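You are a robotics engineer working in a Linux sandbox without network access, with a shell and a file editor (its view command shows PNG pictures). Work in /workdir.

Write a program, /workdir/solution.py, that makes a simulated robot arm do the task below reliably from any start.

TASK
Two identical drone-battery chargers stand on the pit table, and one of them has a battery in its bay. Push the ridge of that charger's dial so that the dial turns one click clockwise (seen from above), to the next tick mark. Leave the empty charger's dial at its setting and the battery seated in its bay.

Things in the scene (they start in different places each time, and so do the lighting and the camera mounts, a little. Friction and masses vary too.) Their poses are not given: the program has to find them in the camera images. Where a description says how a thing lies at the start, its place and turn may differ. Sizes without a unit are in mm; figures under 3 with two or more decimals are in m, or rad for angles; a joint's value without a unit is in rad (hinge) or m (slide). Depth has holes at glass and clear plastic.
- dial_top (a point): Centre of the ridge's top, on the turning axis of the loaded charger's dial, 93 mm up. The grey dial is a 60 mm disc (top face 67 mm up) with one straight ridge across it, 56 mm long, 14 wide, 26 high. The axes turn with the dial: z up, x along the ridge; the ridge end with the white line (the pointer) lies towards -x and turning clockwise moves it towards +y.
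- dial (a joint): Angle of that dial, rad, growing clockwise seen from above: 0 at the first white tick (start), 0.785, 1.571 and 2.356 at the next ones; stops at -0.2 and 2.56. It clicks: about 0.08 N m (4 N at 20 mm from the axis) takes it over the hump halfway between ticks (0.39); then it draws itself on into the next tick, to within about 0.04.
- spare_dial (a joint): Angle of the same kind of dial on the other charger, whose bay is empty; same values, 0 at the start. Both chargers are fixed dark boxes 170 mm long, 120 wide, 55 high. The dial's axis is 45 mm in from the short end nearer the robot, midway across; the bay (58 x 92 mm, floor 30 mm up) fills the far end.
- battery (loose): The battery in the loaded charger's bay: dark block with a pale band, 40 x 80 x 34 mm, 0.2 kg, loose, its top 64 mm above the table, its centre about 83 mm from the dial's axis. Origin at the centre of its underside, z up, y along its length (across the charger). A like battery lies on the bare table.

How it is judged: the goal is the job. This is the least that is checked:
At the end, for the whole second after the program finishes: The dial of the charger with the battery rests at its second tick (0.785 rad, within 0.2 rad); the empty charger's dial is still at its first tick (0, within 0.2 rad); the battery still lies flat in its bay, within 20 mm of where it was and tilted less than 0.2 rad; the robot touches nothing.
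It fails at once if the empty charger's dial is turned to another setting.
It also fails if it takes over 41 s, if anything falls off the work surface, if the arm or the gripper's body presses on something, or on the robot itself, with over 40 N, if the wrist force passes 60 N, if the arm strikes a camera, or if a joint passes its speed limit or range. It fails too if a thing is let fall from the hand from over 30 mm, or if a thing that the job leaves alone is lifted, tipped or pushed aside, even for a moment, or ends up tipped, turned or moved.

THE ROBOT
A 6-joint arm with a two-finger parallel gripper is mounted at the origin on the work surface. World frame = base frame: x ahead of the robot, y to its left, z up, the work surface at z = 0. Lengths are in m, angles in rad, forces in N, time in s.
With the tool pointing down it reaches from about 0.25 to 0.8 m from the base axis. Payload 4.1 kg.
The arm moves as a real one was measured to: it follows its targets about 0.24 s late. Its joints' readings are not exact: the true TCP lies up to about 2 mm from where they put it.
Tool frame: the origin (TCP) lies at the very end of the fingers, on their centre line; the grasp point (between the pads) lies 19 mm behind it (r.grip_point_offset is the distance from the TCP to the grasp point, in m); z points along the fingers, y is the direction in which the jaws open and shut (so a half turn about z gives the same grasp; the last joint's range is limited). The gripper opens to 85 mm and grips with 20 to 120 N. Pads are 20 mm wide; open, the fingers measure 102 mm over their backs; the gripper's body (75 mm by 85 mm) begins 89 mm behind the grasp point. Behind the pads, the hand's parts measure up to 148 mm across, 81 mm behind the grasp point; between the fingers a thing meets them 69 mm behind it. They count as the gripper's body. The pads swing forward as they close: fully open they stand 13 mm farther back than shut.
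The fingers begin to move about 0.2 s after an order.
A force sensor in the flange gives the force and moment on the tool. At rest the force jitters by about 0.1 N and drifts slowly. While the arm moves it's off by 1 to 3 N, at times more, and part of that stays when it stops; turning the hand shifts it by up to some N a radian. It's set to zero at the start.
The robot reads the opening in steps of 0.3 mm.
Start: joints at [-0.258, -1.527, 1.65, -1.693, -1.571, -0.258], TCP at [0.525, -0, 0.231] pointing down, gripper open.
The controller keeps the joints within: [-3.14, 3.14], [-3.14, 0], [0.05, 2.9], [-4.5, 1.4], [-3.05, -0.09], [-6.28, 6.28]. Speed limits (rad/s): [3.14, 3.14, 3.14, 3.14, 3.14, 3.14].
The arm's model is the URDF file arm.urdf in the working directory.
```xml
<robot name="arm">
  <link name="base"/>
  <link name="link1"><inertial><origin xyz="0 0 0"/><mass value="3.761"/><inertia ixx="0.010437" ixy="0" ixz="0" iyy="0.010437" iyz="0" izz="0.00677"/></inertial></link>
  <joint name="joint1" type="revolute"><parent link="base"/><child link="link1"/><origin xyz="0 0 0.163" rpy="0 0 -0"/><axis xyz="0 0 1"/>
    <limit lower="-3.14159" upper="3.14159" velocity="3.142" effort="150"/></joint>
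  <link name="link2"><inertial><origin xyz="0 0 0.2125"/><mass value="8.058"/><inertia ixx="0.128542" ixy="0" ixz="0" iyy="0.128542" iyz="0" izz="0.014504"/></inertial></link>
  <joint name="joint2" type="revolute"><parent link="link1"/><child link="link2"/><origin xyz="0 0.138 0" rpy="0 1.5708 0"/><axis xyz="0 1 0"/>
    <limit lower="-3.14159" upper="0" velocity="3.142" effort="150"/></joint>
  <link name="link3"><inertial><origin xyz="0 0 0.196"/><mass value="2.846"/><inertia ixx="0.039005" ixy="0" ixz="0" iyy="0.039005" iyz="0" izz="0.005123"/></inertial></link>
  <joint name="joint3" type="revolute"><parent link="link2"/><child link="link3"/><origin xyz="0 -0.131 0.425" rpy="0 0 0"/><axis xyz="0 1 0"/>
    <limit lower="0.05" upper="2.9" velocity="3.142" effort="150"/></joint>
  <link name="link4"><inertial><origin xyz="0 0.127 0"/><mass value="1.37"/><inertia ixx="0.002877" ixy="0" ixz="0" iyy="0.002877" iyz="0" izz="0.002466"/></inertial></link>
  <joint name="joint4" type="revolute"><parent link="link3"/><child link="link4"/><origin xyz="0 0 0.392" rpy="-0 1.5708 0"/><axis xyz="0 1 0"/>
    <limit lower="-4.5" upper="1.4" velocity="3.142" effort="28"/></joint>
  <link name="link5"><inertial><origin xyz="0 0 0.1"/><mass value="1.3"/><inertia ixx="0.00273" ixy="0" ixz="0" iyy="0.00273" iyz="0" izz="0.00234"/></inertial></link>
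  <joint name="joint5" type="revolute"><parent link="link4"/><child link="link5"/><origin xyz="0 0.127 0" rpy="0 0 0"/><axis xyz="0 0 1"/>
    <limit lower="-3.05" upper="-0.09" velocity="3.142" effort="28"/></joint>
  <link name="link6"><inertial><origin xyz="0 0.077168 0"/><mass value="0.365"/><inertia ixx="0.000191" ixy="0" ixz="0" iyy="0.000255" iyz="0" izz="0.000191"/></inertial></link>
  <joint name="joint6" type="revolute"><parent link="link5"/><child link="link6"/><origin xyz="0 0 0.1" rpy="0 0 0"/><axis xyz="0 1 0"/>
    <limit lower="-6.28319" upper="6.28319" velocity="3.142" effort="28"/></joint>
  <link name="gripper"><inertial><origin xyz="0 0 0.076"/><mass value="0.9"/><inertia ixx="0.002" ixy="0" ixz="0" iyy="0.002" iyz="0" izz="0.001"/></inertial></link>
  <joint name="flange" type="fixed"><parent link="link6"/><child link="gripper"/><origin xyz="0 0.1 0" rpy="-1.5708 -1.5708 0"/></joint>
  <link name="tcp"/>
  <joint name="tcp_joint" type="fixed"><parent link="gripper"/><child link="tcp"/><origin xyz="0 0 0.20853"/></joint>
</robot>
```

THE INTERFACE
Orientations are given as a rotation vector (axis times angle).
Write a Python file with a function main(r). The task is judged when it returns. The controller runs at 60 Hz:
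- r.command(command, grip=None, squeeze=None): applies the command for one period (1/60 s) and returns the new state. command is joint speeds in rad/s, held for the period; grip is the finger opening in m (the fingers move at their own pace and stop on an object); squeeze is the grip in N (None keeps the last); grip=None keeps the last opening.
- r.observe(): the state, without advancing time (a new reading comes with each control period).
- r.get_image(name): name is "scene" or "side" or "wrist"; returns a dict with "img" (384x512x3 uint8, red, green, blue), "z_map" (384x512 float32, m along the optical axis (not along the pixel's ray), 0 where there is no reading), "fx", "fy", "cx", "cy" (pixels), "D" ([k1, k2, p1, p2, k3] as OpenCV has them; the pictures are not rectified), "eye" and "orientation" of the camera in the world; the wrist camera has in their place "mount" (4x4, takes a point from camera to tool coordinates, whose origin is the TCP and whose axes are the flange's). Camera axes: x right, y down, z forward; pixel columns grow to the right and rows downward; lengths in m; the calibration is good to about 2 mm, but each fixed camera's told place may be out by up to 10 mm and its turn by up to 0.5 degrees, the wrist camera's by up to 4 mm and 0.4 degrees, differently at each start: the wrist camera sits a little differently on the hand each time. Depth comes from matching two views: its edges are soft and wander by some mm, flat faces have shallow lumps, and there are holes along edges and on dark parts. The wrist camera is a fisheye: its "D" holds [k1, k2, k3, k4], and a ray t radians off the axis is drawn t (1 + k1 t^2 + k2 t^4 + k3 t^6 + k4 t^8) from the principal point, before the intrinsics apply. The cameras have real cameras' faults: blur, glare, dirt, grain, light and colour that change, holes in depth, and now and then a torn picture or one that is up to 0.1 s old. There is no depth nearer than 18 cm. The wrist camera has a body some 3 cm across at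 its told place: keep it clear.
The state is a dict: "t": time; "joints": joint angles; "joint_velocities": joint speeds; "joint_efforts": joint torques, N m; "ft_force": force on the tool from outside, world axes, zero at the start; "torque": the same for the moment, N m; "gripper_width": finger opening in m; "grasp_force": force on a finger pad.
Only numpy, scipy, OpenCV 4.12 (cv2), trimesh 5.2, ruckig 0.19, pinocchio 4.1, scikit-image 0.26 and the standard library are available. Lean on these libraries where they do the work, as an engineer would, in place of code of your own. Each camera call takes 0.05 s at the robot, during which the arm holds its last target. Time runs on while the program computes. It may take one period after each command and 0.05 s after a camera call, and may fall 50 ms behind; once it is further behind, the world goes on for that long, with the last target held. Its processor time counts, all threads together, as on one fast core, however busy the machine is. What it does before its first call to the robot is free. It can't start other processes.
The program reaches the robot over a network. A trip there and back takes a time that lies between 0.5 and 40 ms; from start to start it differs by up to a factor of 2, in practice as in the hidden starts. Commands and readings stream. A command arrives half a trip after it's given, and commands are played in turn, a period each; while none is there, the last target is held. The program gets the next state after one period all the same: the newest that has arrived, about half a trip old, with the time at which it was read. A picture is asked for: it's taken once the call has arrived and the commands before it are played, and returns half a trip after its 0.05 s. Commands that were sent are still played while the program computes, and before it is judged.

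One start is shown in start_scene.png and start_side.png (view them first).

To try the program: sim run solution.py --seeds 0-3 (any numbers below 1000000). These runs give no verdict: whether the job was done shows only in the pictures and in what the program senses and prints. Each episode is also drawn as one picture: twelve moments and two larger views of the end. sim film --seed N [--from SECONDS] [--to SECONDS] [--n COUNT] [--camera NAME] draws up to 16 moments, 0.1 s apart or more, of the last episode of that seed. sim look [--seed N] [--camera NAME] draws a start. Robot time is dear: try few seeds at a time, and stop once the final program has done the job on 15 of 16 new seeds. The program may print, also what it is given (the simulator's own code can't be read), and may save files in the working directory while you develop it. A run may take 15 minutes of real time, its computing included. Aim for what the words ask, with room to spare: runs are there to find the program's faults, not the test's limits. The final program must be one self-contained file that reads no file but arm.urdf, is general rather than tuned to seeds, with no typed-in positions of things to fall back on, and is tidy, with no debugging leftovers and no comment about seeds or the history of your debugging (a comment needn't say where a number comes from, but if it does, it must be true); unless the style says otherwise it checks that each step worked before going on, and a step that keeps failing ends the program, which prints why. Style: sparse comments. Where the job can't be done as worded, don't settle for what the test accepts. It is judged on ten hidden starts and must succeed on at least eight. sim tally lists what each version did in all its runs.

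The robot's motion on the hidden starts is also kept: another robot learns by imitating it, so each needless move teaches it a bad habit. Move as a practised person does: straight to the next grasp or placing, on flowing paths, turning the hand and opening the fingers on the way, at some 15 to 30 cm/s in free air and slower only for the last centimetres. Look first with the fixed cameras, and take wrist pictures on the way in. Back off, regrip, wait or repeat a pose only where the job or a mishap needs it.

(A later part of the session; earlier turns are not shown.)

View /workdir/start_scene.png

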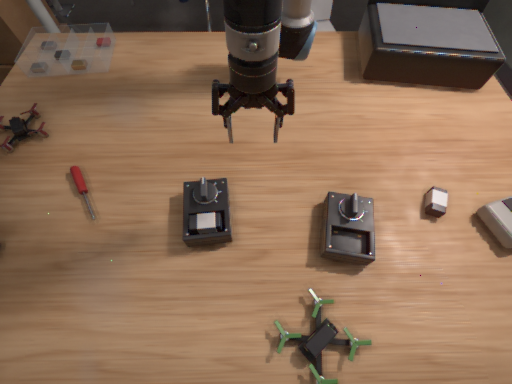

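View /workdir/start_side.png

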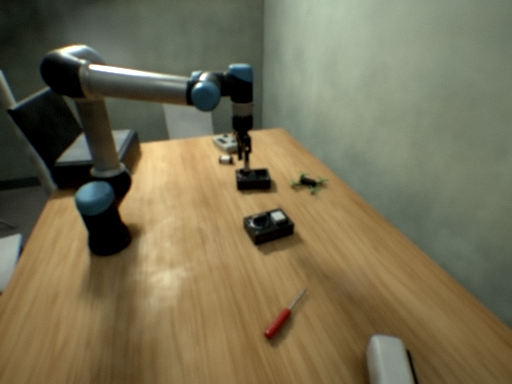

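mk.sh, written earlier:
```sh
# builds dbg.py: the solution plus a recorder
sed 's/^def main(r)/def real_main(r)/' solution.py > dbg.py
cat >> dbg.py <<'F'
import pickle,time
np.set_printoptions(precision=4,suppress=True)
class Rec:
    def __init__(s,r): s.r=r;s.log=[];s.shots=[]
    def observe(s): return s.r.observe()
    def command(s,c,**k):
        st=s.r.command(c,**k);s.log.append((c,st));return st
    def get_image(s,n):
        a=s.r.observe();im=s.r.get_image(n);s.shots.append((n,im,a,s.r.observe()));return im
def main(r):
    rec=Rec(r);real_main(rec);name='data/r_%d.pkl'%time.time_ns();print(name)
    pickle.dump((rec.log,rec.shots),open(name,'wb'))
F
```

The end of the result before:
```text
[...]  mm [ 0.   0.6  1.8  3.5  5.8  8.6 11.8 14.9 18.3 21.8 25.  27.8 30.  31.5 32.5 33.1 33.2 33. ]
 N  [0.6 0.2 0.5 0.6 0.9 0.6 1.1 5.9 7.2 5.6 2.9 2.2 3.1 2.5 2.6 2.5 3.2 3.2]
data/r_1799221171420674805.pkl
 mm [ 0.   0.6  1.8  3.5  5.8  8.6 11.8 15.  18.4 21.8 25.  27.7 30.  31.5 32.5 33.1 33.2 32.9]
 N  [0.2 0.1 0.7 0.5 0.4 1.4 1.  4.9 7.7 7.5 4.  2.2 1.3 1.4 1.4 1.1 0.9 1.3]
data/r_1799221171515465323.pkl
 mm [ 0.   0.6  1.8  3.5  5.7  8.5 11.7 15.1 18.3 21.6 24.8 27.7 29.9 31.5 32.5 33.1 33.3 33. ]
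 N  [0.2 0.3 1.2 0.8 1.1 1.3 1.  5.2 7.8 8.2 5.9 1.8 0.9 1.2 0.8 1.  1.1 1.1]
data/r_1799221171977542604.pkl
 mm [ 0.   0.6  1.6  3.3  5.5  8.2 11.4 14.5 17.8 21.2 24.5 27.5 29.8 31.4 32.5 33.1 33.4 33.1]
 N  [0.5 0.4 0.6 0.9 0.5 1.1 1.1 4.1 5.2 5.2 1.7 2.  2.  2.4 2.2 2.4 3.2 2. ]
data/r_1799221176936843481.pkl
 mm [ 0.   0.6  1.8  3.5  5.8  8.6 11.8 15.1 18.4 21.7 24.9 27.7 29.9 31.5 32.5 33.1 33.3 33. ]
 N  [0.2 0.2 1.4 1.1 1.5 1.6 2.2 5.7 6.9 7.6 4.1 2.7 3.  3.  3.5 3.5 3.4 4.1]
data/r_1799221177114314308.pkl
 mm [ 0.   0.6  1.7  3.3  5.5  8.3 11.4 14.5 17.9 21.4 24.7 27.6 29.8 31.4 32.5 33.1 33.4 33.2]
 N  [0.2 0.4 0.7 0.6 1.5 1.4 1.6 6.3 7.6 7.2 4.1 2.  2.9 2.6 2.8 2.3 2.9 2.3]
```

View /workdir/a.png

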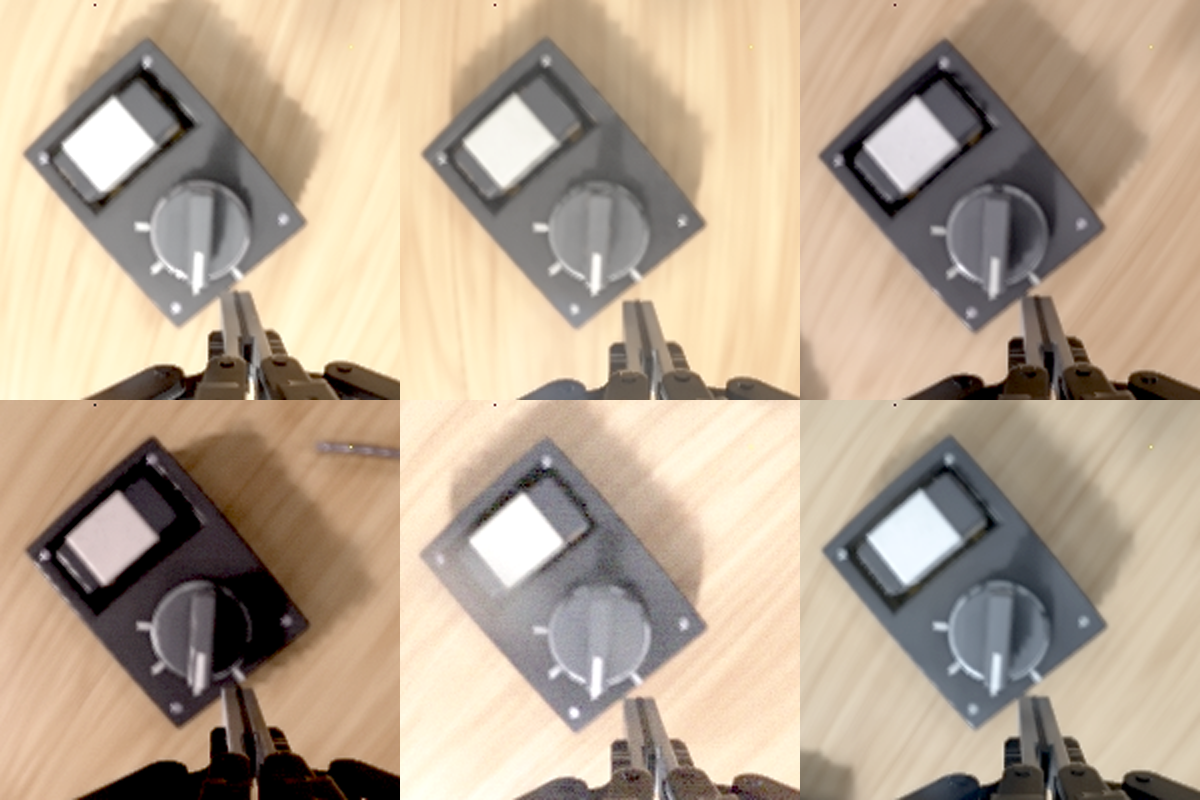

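```bash
cd /workdir; sed -i '/#DBG/d' solution.py
mkf(){ sed 's/^def push(/def real_push(/' solution.py > $1; cat >> $1 <<E
N=[0]
def push(arm,c):
    g=globals();old=g['$2']
    if N[0]==0: g['$2']=$3
    N[0]+=1;real_push(arm,c);g['$2']=old
E
}
mkf f_short.py STROKE 0.2; mkf f_over.py STROKE 1.4; mkf f_bump.py FORCE_LIMIT 3.5
sim run f_short.py --seeds 8; sim run f_over.py --seeds 9; sim run f_bump.py --seeds 10; cat solution.py
```

```text
seed 8: ran (9.5 s, 0.07 s of it while the program computed)
  peaks (forces smoothed over 0.04 s; joint_speed as a share of its limit): {'wrist_N': 6.68, 'joint_speed': 0.37}
  printed:
    The dial reads 0.03 rad
    Done: the dial reads 0.76 rad and the battery is in its bay
seed 8 drawn, picture: /workdir/pics/film_15_8.png
1 run
seed 9: ran (9.8 s, 0.07 s of it while the program computed)
  peaks (forces smoothed over 0.04 s; joint_speed as a share of its limit): {'wrist_N': 11.57, 'joint_speed': 0.71}
  printed:
    The dial reads 1.53 rad
    Done: the dial reads 0.82 rad and the battery is in its bay
seed 9 drawn, picture: /workdir/pics/film_16_9.png
1 run
seed 10: ran (9.31 s, 0.07 s of it while the program computed)
  peaks (forces smoothed over 0.04 s; joint_speed as a share of its limit): {'wrist_N': 6.23, 'joint_speed': 0.41}
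  printed:
    Push broken off: the fingers met 4 N
    The dial reads 0.02 rad
    Done: the dial reads 0.75 rad and the battery is in its bay
seed 10 drawn, picture: /workdir/pics/film_17_10.png
1 run
"""Turn the loaded charger's dial one click clockwise by pushing its ridge with the shut fingertips."""
from dataclasses import dataclass

import cv2
import numpy as np
import pinocchio as pin
from scipy import ndimage
from scipy.optimize import least_squares
from scipy.spatial.transform import Rotation
from scipy.special import expit

cv2.setNumThreads(1)

DT = 1 / 60
ARM_LAG = 0.24
PICTURE_AGE = 0.06

# Charger frame: origin on the dial's axis, x towards the bay.
BOX_X, BOX_HALF, BOX_TOP = 0.040, (0.085, 0.060), 0.055
BAY_X, BAY_HALF, BAY_FLOOR, BATTERY_TOP = 0.083, (0.029, 0.046), 0.030, 0.064
DISC_RADIUS, DISC_TOP = 0.030, 0.067
RIDGE_HALF, RIDGE_TOP = (0.028, 0.007), 0.093
CLICK = np.pi / 4

TIP_HALF_THICKNESS = 0.0085
PUSH_Z = DISC_TOP + 0.010
HOVER_Z = RIDGE_TOP + 0.035
LOOK_Z = RIDGE_TOP + 0.055
RUN_UP = 0.012
PUSH_RADIUS = 0.029  # the middle of the finger meets the end of the ridge
STROKE = 0.70  # well over the hump; the detent does the rest
SPEED, TURN_SPEED, JOINT_SPEED = 0.30, 1.8, 2.5
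PEAK_TO_MEAN = 1.875  # speed ratio of a minimum-jerk move
FORCE_LIMIT = 20.0
DIAL_TOLERANCE = 0.2
MAX_TRIES = 3


class Failure(Exception):
    pass


class Bump(Failure):
    pass


def rot(angle):
    c, s = np.cos(angle), np.sin(angle)
    return np.array([[c, -s], [s, c]])


@dataclass
class Charger:
    xy: np.ndarray
    yaw: float
    dial: float
    loaded: bool


def world_points(shot, tool, stride):
    """Depth picture as world points, levelled on the table; None if no table shows."""
    v, u = np.nonzero(shot["z_map"][::stride, ::stride] > 0)
    v, u = v * stride, u * stride
    if len(u) < 1000:
        return None
    pixels = np.c_[u, v].astype(float)[:, None]
    K = np.array([[shot["fx"], 0, shot["cx"]], [0, shot["fy"], shot["cy"]], [0, 0, 1]])
    if "mount" in shot:
        rays = cv2.fisheye.undistortPoints(pixels, K, np.asarray(shot["D"]))
        camera = tool @ shot["mount"]
        turn, eye = camera[:3, :3], camera[:3, 3]
    else:
        rays = cv2.undistortPoints(pixels, K, np.asarray(shot["D"]))
        turn, eye = Rotation.from_rotvec(shot["orientation"]).as_matrix(), shot["eye"]
    points = (np.c_[rays[:, 0], np.ones(len(u))] * shot["z_map"][v, u, None]) @ turn.T

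    table = points[::7]
    table = table[(abs(table[:, 2] + eye[2]) < 0.035) & (np.hypot(*table[:, :2].T) < 1.2 * eye[2])]
    if len(table) < 200:
        return None
    A, z = np.c_[table[:, :2], np.ones(len(table))], table[:, 2]
    error = z - np.median(z)
    for band in (0.008, 0.004, 0.003):
        keep = abs(error) < band
        plane = np.linalg.lstsq(A[keep], z[keep], rcond=None)[0]
        error = z - A @ plane
    level = Rotation.from_rotvec([-plane[1], plane[0], 0]).as_matrix()
    points = points @ level.T + [eye[0], eye[1], -plane[2]]
    return points[(points[:, 2] > -0.01) & (points[:, 2] < RIDGE_TOP + 0.012)]


def rect_depth(p, centre_x, half):
    return np.minimum(half[0] - abs(p[:, 0] - centre_x), half[1] - abs(p[:, 1]))


def model_height(p, dial, soft):
    """Height of a charger with its bay filled in, edges softened over `soft`."""
    return (BOX_TOP * expit(rect_depth(p, BOX_X, BOX_HALF) / soft)
            + (DISC_TOP - BOX_TOP) * expit((DISC_RADIUS - np.hypot(*p.T)) / soft)
            + (RIDGE_TOP - DISC_TOP) * expit(rect_depth(p @ rot(-dial), 0, RIDGE_HALF) / soft))


def thin(points, count):
    return points[np.linspace(0, len(points) - 1, min(count, len(points))).astype(int)]


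def fit_charger(points, xy, yaw):
    """Refine a guessed pose, read the dial and the bay; None if the points don't show a charger."""
    if points is None:
        return None
    points = points[rect_depth((points[:, :2] - xy) @ rot(yaw), BOX_X, BOX_HALF) > -0.03]
    ridge = points[(points[:, 2] > RIDGE_TOP - 0.009) & (np.hypot(*(points[:, :2] - xy).T) < 0.055), :2]
    if len(ridge) < 15:
        return None
    along = np.linalg.eigh(np.cov(ridge.T))[1][:, 1]
    dial = (yaw - np.arctan2(along[1], along[0]) + CLICK) % np.pi - CLICK

    def misfit(pose, pts, soft):
        return model_height((pts[:, :2] - pose[:2]) @ rot(pose[2]), pose[3], soft) - pts[:, 2]

    pose = np.array([*xy, yaw, dial])
    for soft, scale, count in ((0.004, 0.015, 1200), (0.0012, 0.006, 3000)):
        local = (points[:, :2] - pose[:2]) @ rot(pose[2])
        body = points[rect_depth(local, BAY_X, BAY_HALF) < -0.005]
        pose = least_squares(misfit, pose, args=(thin(body, count), soft), loss="soft_l1", f_scale=scale,
                             x_scale=[1, 1, 15, 40], ftol=1e-4, max_nfev=12).x

    local = (points[:, :2] - pose[:2]) @ rot(pose[2])
    fits = abs(misfit(pose, points, 0.0005)) < 0.006
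    on_ridge = rect_depth(local @ rot(-pose[3]), 0, RIDGE_HALF)
    deck = (rect_depth(local, BOX_X, BOX_HALF) > 0.004) & (rect_depth(local, BAY_X, BAY_HALF) < -0.005)
    around = (rect_depth(local, BOX_X, BOX_HALF) < -0.008) & (points[:, 2] > BOX_TOP - 0.006)
    bay = rect_depth(local, BAY_X, BAY_HALF) > 0.014
    if min(deck.sum() / 20, bay.sum(), (on_ridge > 0.002).sum()) < 12:
        return None
    if fits[deck].mean() < 0.7 or fits[on_ridge > 0.002].mean() < 0.5 or around.sum() > 0.2 * deck.sum():
        return None
    return Charger(pose[:2], pose[2], pose[3], np.median(points[bay, 2]) > (BAY_FLOOR + BATTERY_TOP) / 2)


def find_chargers(points):
    """Try a charger at every small patch that stands at the height of a ridge."""
    if points is None:
        return []
    points = points[np.hypot(*points[:, :2].T) < 0.95]
    high = points[points[:, 2] > RIDGE_TOP - 0.012, :2]
    if not len(high):
        return []
    cells = tuple(((high - high.min(0)) / 0.012).astype(int).T)
    grid = np.zeros(np.max(cells, axis=1) + 1, bool)
    grid[cells] = True
    labels = ndimage.label(grid, np.ones((3, 3)))[0][cells]
    found = []
    for label in np.flatnonzero(np.bincount(labels) >= 15):
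        patch = high[labels == label]
        if np.ptp(patch, axis=0).max() > 0.08:
            continue
        xy = patch.mean(0)
        near = thin(points[np.hypot(*(points[:, :2] - xy).T) < 0.15], 1000)
        raised = near[:, 2] > 0.4 * BOX_TOP
        yaw = max(np.linspace(-np.pi, np.pi, 72, endpoint=False),
                  key=lambda a: np.sum((rect_depth((near[:, :2] - xy) @ rot(a), BOX_X, BOX_HALF) > 0) == raised))
        found.append(fit_charger(points, xy, yaw))
    return [charger for charger in found if charger]


class Arm:
    """Plays overlapping minimum-jerk moves of (x, y, z, yaw) with the tool pointing down."""

    def __init__(self, r):
        self.model = pin.buildModelFromUrdf("arm.urdf")
        self.data = self.model.createData()
        self.tcp = self.model.getFrameId("tcp")
        self.r = r
        self.state = r.observe()
        self.q = np.array(self.state["joints"])
        self.goal = self.pose(self.q)
        self.moves = []
        self.clock = 0.0

    def tool(self, q):
        pin.framesForwardKinematics(self.model, self.data, q)
        return self.data.oMf[self.tcp].homogeneous.copy()

    def pose(self, q):
        tool = self.tool(q)
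        return np.array([*tool[:3, 3], np.arctan2(tool[1, 0], tool[0, 0])])

    def move(self, duration, xy=None, z=None, yaw=None, delay=0.0):
        shift = np.zeros(4)
        if xy is not None:
            shift[:2] = xy - self.goal[:2]
        if z is not None:
            shift[2] = z - self.goal[2]
        if yaw is not None:
            shift[3] = wrap(yaw - self.goal[3])
        self.goal = self.goal + shift
        self.moves.append((self.clock + delay, duration, shift))

    def step(self):
        self.clock += DT
        target = self.goal.copy()
        for start, duration, shift in self.moves:
            s = np.clip((self.clock - start) / duration, 0, 1)
            target -= shift * (1 - s**3 * (10 - 15 * s + 6 * s**2))
        tool = self.tool(self.q)
        turn = pin.rpy.rpyToMatrix(np.pi, 0, target[3])
        error = np.r_[target[:3] - tool[:3, 3], pin.log3(turn @ tool[:3, :3].T)]
        J = pin.computeFrameJacobian(self.model, self.data, self.q, self.tcp, pin.LOCAL_WORLD_ALIGNED)
        speeds = np.linalg.solve(J, error) / DT
        speeds /= max(1, abs(speeds).max() / JOINT_SPEED)
        self.q = self.q + speeds * DT
        self.state = self.r.command(speeds, grip=0.0)

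    def run(self, duration, guarded=False):
        rest = np.array(self.state["ft_force"])
        for _ in range(round(duration / DT)):
            self.step()
            force = np.linalg.norm(self.state["ft_force"] - rest)
            if guarded and force > FORCE_LIMIT:
                self.moves, self.goal = [], self.pose(np.array(self.state["joints"]))
                raise Bump(f"the fingers met {force:.0f} N")

    def look(self, camera):
        before = self.r.observe()
        shot = self.r.get_image(camera)
        self.state = after = self.r.observe()
        back = PICTURE_AGE / max(after["t"] - before["t"], PICTURE_AGE)
        joints = back * np.array(before["joints"]) + (1 - back) * np.array(after["joints"])
        return world_points(shot, self.tool(joints), 2 if camera == "wrist" else 1)


def wrap(angle):
    return (angle + np.pi) % (2 * np.pi) - np.pi


def locate(arm):
    for camera in ("scene", "scene", "wrist", "scene", "side", "wrist"):
        loaded = [charger for charger in find_chargers(arm.look(camera)) if charger.loaded]
        if len(loaded) == 1:
            return loaded[0]
    raise Failure("could not find exactly one charger with a battery in its bay")


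def inspect(arm, charger):
    for _ in range(5):
        seen = fit_charger(arm.look("wrist"), charger.xy, charger.yaw)
        if seen and seen.loaded:
            return seen
        arm.run(0.1)
    raise Failure("the wrist camera does not show the charger with its battery")


def tick(charger):
    return round(charger.dial / CLICK)


def plan_stroke(charger):
    """(xy, yaw) at both ends of a push on the pointer end, one click towards the second tick.

    The hand turns with the dial, so the finger's back stays nearly flat on the ridge.
    """
    sense = 1 if tick(charger) < 1 else -1
    first = charger.yaw - tick(charger) * CLICK
    last = first - sense * STROKE
    side = RIDGE_HALF[1] + TIP_HALF_THICKNESS
    return ((charger.xy + rot(first) @ [-PUSH_RADIUS, -sense * (side + RUN_UP)], first),
            (charger.xy + rot(last) @ [-PUSH_RADIUS, -sense * side], last))


def approach(arm, charger):
    """Swing over the stroke's start; returns with the hand sinking straight down."""
    (start, yaw), _ = plan_stroke(charger)
    duration = max(0.9, PEAK_TO_MEAN * np.linalg.norm(start - arm.goal[:2]) / SPEED,
                   PEAK_TO_MEAN * abs(wrap(yaw - arm.goal[3])) / TURN_SPEED)
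    arm.move(duration, xy=start, yaw=yaw)
    sink = min(1.7, duration + 0.7)
    arm.move(sink, z=HOVER_Z, delay=duration + 0.7 - sink)
    arm.run(duration + ARM_LAG)
    if arm.state["gripper_width"] > 0.005:
        raise Failure("the fingers did not shut")


def push(arm, charger):
    (start, first), (end, last) = plan_stroke(charger)
    arm.move(0.5, xy=start, yaw=first)
    arm.move(0.9, z=PUSH_Z)
    arm.move(1.1, xy=end, yaw=last, delay=0.7)
    try:
        arm.run(1.8, guarded=True)
        arm.move(0.5, xy=end + 0.15 * (start - end))
    except Bump as bump:
        print(f"Push broken off: {bump}")
    arm.move(0.8, z=LOOK_Z)
    arm.run(0.8 + ARM_LAG / 2)


def turn_dial(arm):
    charger = locate(arm)
    for _ in range(MAX_TRIES):
        approach(arm, charger)
        planned = tick(charger)
        charger = inspect(arm, charger)
        if tick(charger) == planned != 1:
            push(arm, charger)
            charger = inspect(arm, charger)
        if abs(charger.dial - CLICK) < DIAL_TOLERANCE:
            return charger
        print(f"The dial reads {charger.dial:.2f} rad")
    raise Failure(f"the dial is not at its second tick after {MAX_TRIES} tries")


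def main(r):
    try:
        charger = turn_dial(Arm(r))
        print(f"Done: the dial reads {charger.dial:.2f} rad and the battery is in its bay")
    except Failure as failure:
        print(f"Stopped: {failure}")
```

```bash
cd /workdir; sim run solution.py --seeds 100-107; sim run solution.py --seeds 108-115
```

```text
seed 100: ran (5.43 s, 0.08 s of it while the program computed)
  peaks (forces smoothed over 0.04 s; joint_speed as a share of its limit): {'wrist_N': 6.85, 'joint_speed': 0.39}
  printed:
    Done: the dial reads 0.75 rad and the battery is in its bay
seed 101: ran (5.85 s, 0.07 s of it while the program computed)
  peaks (forces smoothed over 0.04 s; joint_speed as a share of its limit): {'wrist_N': 7.29, 'joint_speed': 0.36}
  printed:
    Done: the dial reads 0.75 rad and the battery is in its bay
seed 102: ran (5.58 s, 0.08 s of it while the program computed)
  peaks (forces smoothed over 0.04 s; joint_speed as a share of its limit): {'wrist_N': 6.59, 'joint_speed': 0.37}
  printed:
    Done: the dial reads 0.75 rad and the battery is in its bay
seed 103: ran (7.0 s, 0.08 s of it while the program computed)
  peaks (forces smoothed over 0.04 s; joint_speed as a share of its limit): {'wrist_N': 7.42, 'joint_speed': 0.35}
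  printed:
    Done: the dial reads 0.74 rad and the battery is in its bay
seed 104: ran (6.05 s, 0.08 s of it while the program computed)
  peaks (forces smoothed over 0.04 s; joint_speed as a share of its limit): {'wrist_N': 6.61, 'joint_speed': 0.37}
  printed:
    Done: the dial reads 0.76 rad and the battery is in its bay
seed 105: ran (5.93 s, 0.08 s of it while the program computed)
  peaks (forces smoothed over 0.04 s; joint_speed as a share of its limit): {'wrist_N': 7.17, 'joint_speed': 0.37}
  printed:
    Done: the dial reads 0.73 rad and the battery is in its bay
seed 106: ran (6.24 s, 0.09 s of it while the program computed)
  peaks (forces smoothed over 0.04 s; joint_speed as a share of its limit): {'wrist_N': 7.63, 'joint_speed': 0.35}
  printed:
    Done: the dial reads 0.76 rad and the battery is in its bay
seed 107: ran (5.48 s, 0.09 s of it while the program computed)
  peaks (forces smoothed over 0.04 s; joint_speed as a share of its limit): {'wrist_N': 7.29, 'joint_speed': 0.37}
  printed:
    Done: the dial reads 0.76 rad and the battery is in its bay
seed 100 drawn, picture: /workdir/pics/film_25_100.png
seed 101 drawn, picture: /workdir/pics/film_25_101.png
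seed 102 drawn, picture: /workdir/pics/film_25_102.png
seed 103 drawn, picture: /workdir/pics/film_25_103.png
seed 104 drawn, picture: /workdir/pics/film_25_104.png
seed 105 drawn, picture: /workdir/pics/film_25_105.png
seed 106 drawn, picture: /workdir/pics/film_25_106.png
seed 107 drawn, picture: /workdir/pics/film_25_107.png
8 run
seed 108: ran (5.44 s, 0.09 s of it while the program computed)
  peaks (forces smoothed over 0.04 s; joint_speed as a share of its limit): {'wrist_N': 7.07, 'joint_speed': 0.37}
  printed:
    Done: the dial reads 0.75 rad and the battery is in its bay
seed 109: ran (5.89 s, 0.08 s of it while the program computed)
  peaks (forces smoothed over 0.04 s; joint_speed as a share of its limit): {'wrist_N': 7.16, 'joint_speed': 0.37}
  printed:
    Done: the dial reads 0.76 rad and the battery is in its bay
seed 110: ran (5.84 s, 0.09 s of it while the program computed)
  peaks (forces smoothed over 0.04 s; joint_speed as a share of its limit): {'wrist_N': 7.25, 'joint_speed': 0.36}
  printed:
    Done: the dial reads 0.76 rad and the battery is in its bay
seed 111: ran (5.85 s, 0.08 s of it while the program computed)
  peaks (forces smoothed over 0.04 s; joint_speed as a share of its limit): {'wrist_N': 6.55, 'joint_speed': 0.38}
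  printed:
    Done: the dial reads 0.73 rad and the battery is in its bay
seed 112: ran (6.09 s, 0.07 s of it while the program computed)
  peaks (forces smoothed over 0.04 s; joint_speed as a share of its limit): {'wrist_N': 6.99, 'joint_speed': 0.37}
  printed:
    Done: the dial reads 0.75 rad and the battery is in its bay
seed 113: ran (5.78 s, 0.07 s of it while the program computed)
  peaks (forces smoothed over 0.04 s; joint_speed as a share of its limit): {'wrist_N': 6.84, 'joint_speed': 0.37}
  printed:
    Done: the dial reads 0.78 rad and the battery is in its bay
seed 114: ran (5.43 s, 0.07 s of it while the program computed)
  peaks (forces smoothed over 0.04 s; joint_speed as a share of its limit): {'wrist_N': 7.43, 'joint_speed': 0.54}
  printed:
    Done: the dial reads 0.76 rad and the battery is in its bay
seed 115: ran (6.72 s, 0.09 s of it while the program computed)
  peaks (forces smoothed over 0.04 s; joint_speed as a share of its limit): {'wrist_N': 6.94, 'joint_speed': 0.35}
  printed:
    Done: the dial reads 0.74 rad and the battery is in its bay
seed 108 drawn, picture: /workdir/pics/film_33_108.png
seed 109 drawn, picture: /workdir/pics/film_33_109.png
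seed 110 drawn, picture: /workdir/pics/film_33_110.png
seed 111 drawn, picture: /workdir/pics/film_33_111.png
seed 112 drawn, picture: /workdir/pics/film_33_112.png
seed 113 drawn, picture: /workdir/pics/film_33_113.png
seed 114 drawn, picture: /workdir/pics/film_33_114.png
seed 115 drawn, picture: /workdir/pics/film_33_115.png
8 run
```

```bash
cd /workdir; python - <<'E'
import cv2,glob,numpy as np
T=[]
for s in range(100,116):
    im=cv2.imread(glob.glob(f'pics/film_*_{s}.png')[0])
    w=im[800:950,220:370].astype(float);w=cv2.resize((255*(w/w.max())**.7).astype('u1'),(225,225),interpolation=cv2.INTER_CUBIC)
    sc=cv2.resize(im[450+40:675-35,900+50:1200-50],(300,225),interpolation=cv2.INTER_CUBIC)
    t=np.hstack([w,sc]);cv2.putText(t,str(s),(4,16),0,.55,(0,0,255),2);T.append(t)
cv2.imwrite('a.png',np.vstack([np.hstack(T[i:i+2]) for i in range(0,8,2)]))
cv2.imwrite('b.png',np.vstack([np.hstack(T[i:i+2]) for i in range(8,16,2)]))
E
sim tally; rm -rf f_*.py dbg.py probe.py t.py v.py v2.py geo.py fo.py pl.py mk.sh data __pycache__
```

View /workdir/a.png

View /workdir/b.png

```text
version 1, probe.py: 6 runs, on seeds 0-5; peak wrist force 0 N, highest fall 0 mm, largest shift of a thing to be left alone 0 mm
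version 2, dbg.py: 2 runs, on seeds 0-1; peak wrist force 11 N, highest fall 0 mm, largest shift of a thing to be left alone 0 mm
version 3, dbg.py: 6 runs, on seeds 2-7; peak wrist force 7 N, highest fall 0 mm, largest shift of a thing to be left alone 0 mm
version 4, f_short.py: 1 runs, on seeds 8; peak wrist force 7 N, highest fall 0 mm, largest shift of a thing to be left alone 0 mm
version 5, f_over.py: 1 runs, on seeds 9; peak wrist force 12 N, highest fall 0 mm, largest shift of a thing to be left alone 0 mm
version 6, f_bump.py: 1 runs, on seeds 10; peak wrist force 6 N, highest fall 0 mm, largest shift of a thing to be left alone 0 mm
version 7, solution.py as it stands: 16 runs, on seeds 100-115; peak wrist force 8 N, highest fall 0 mm, largest shift of a thing to be left alone 0 mm
```

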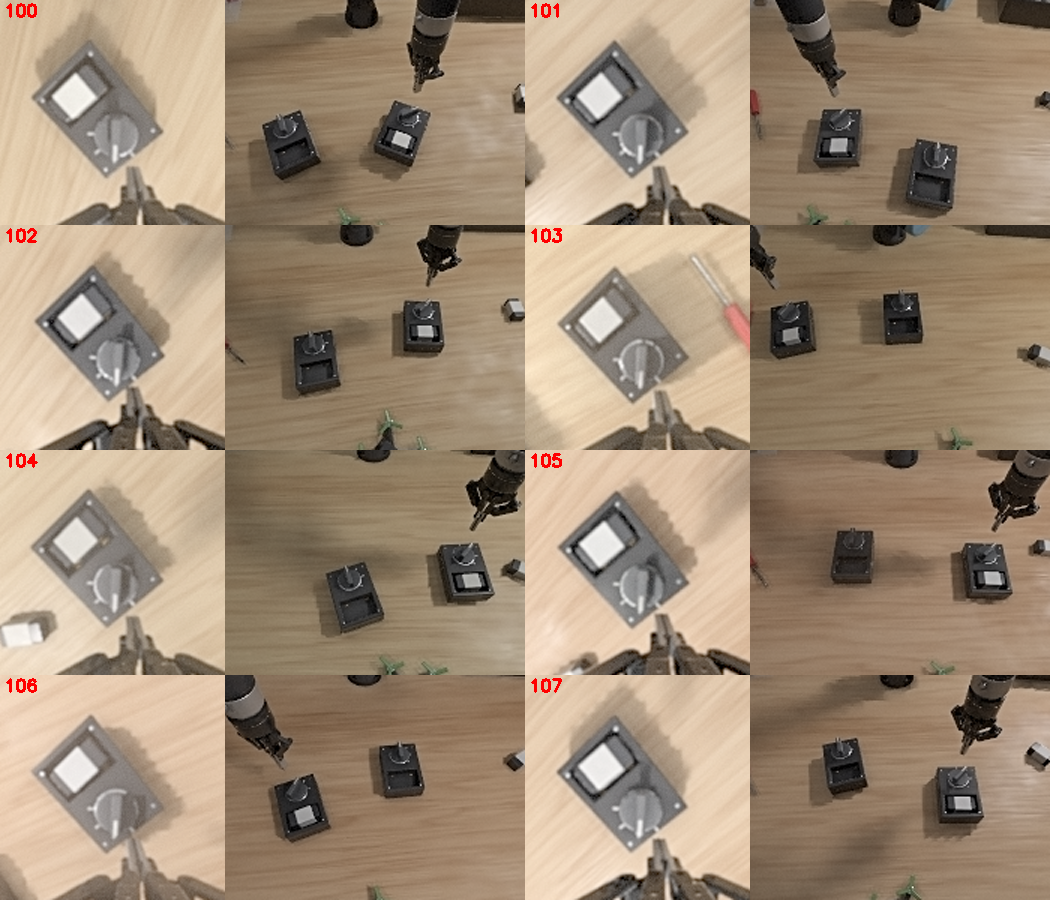

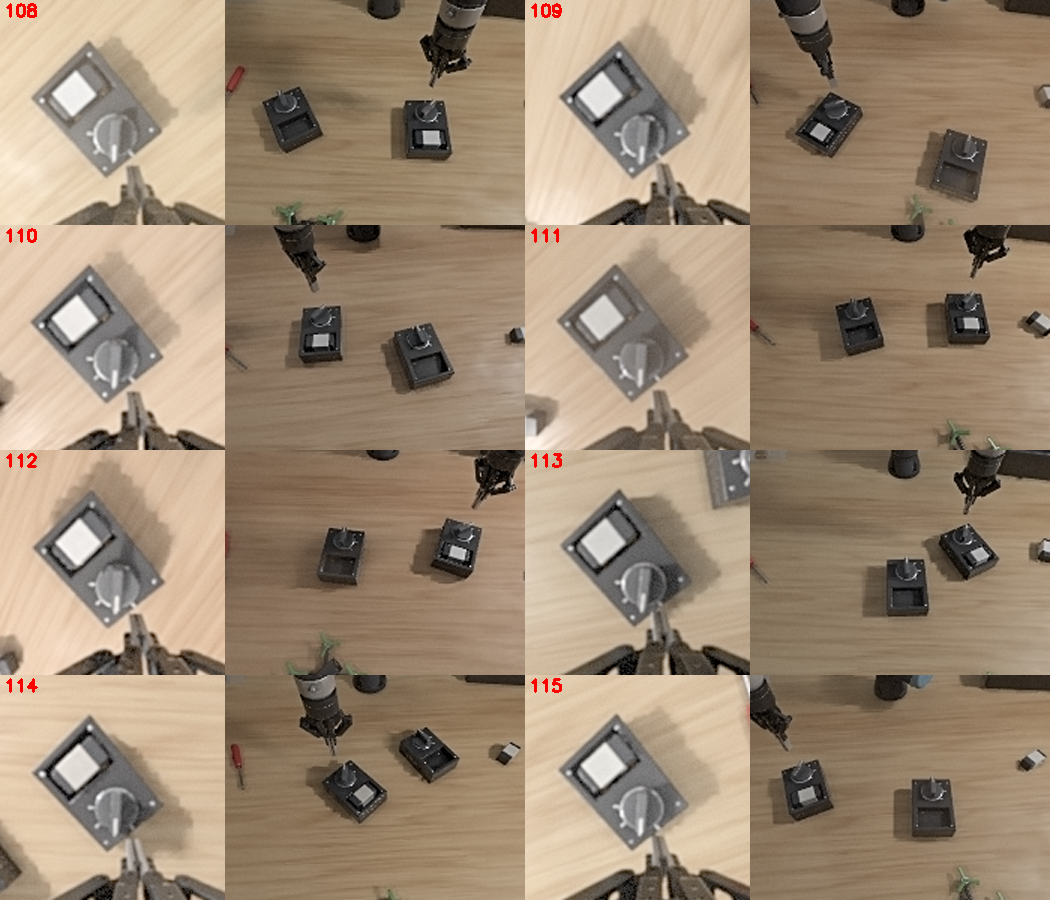

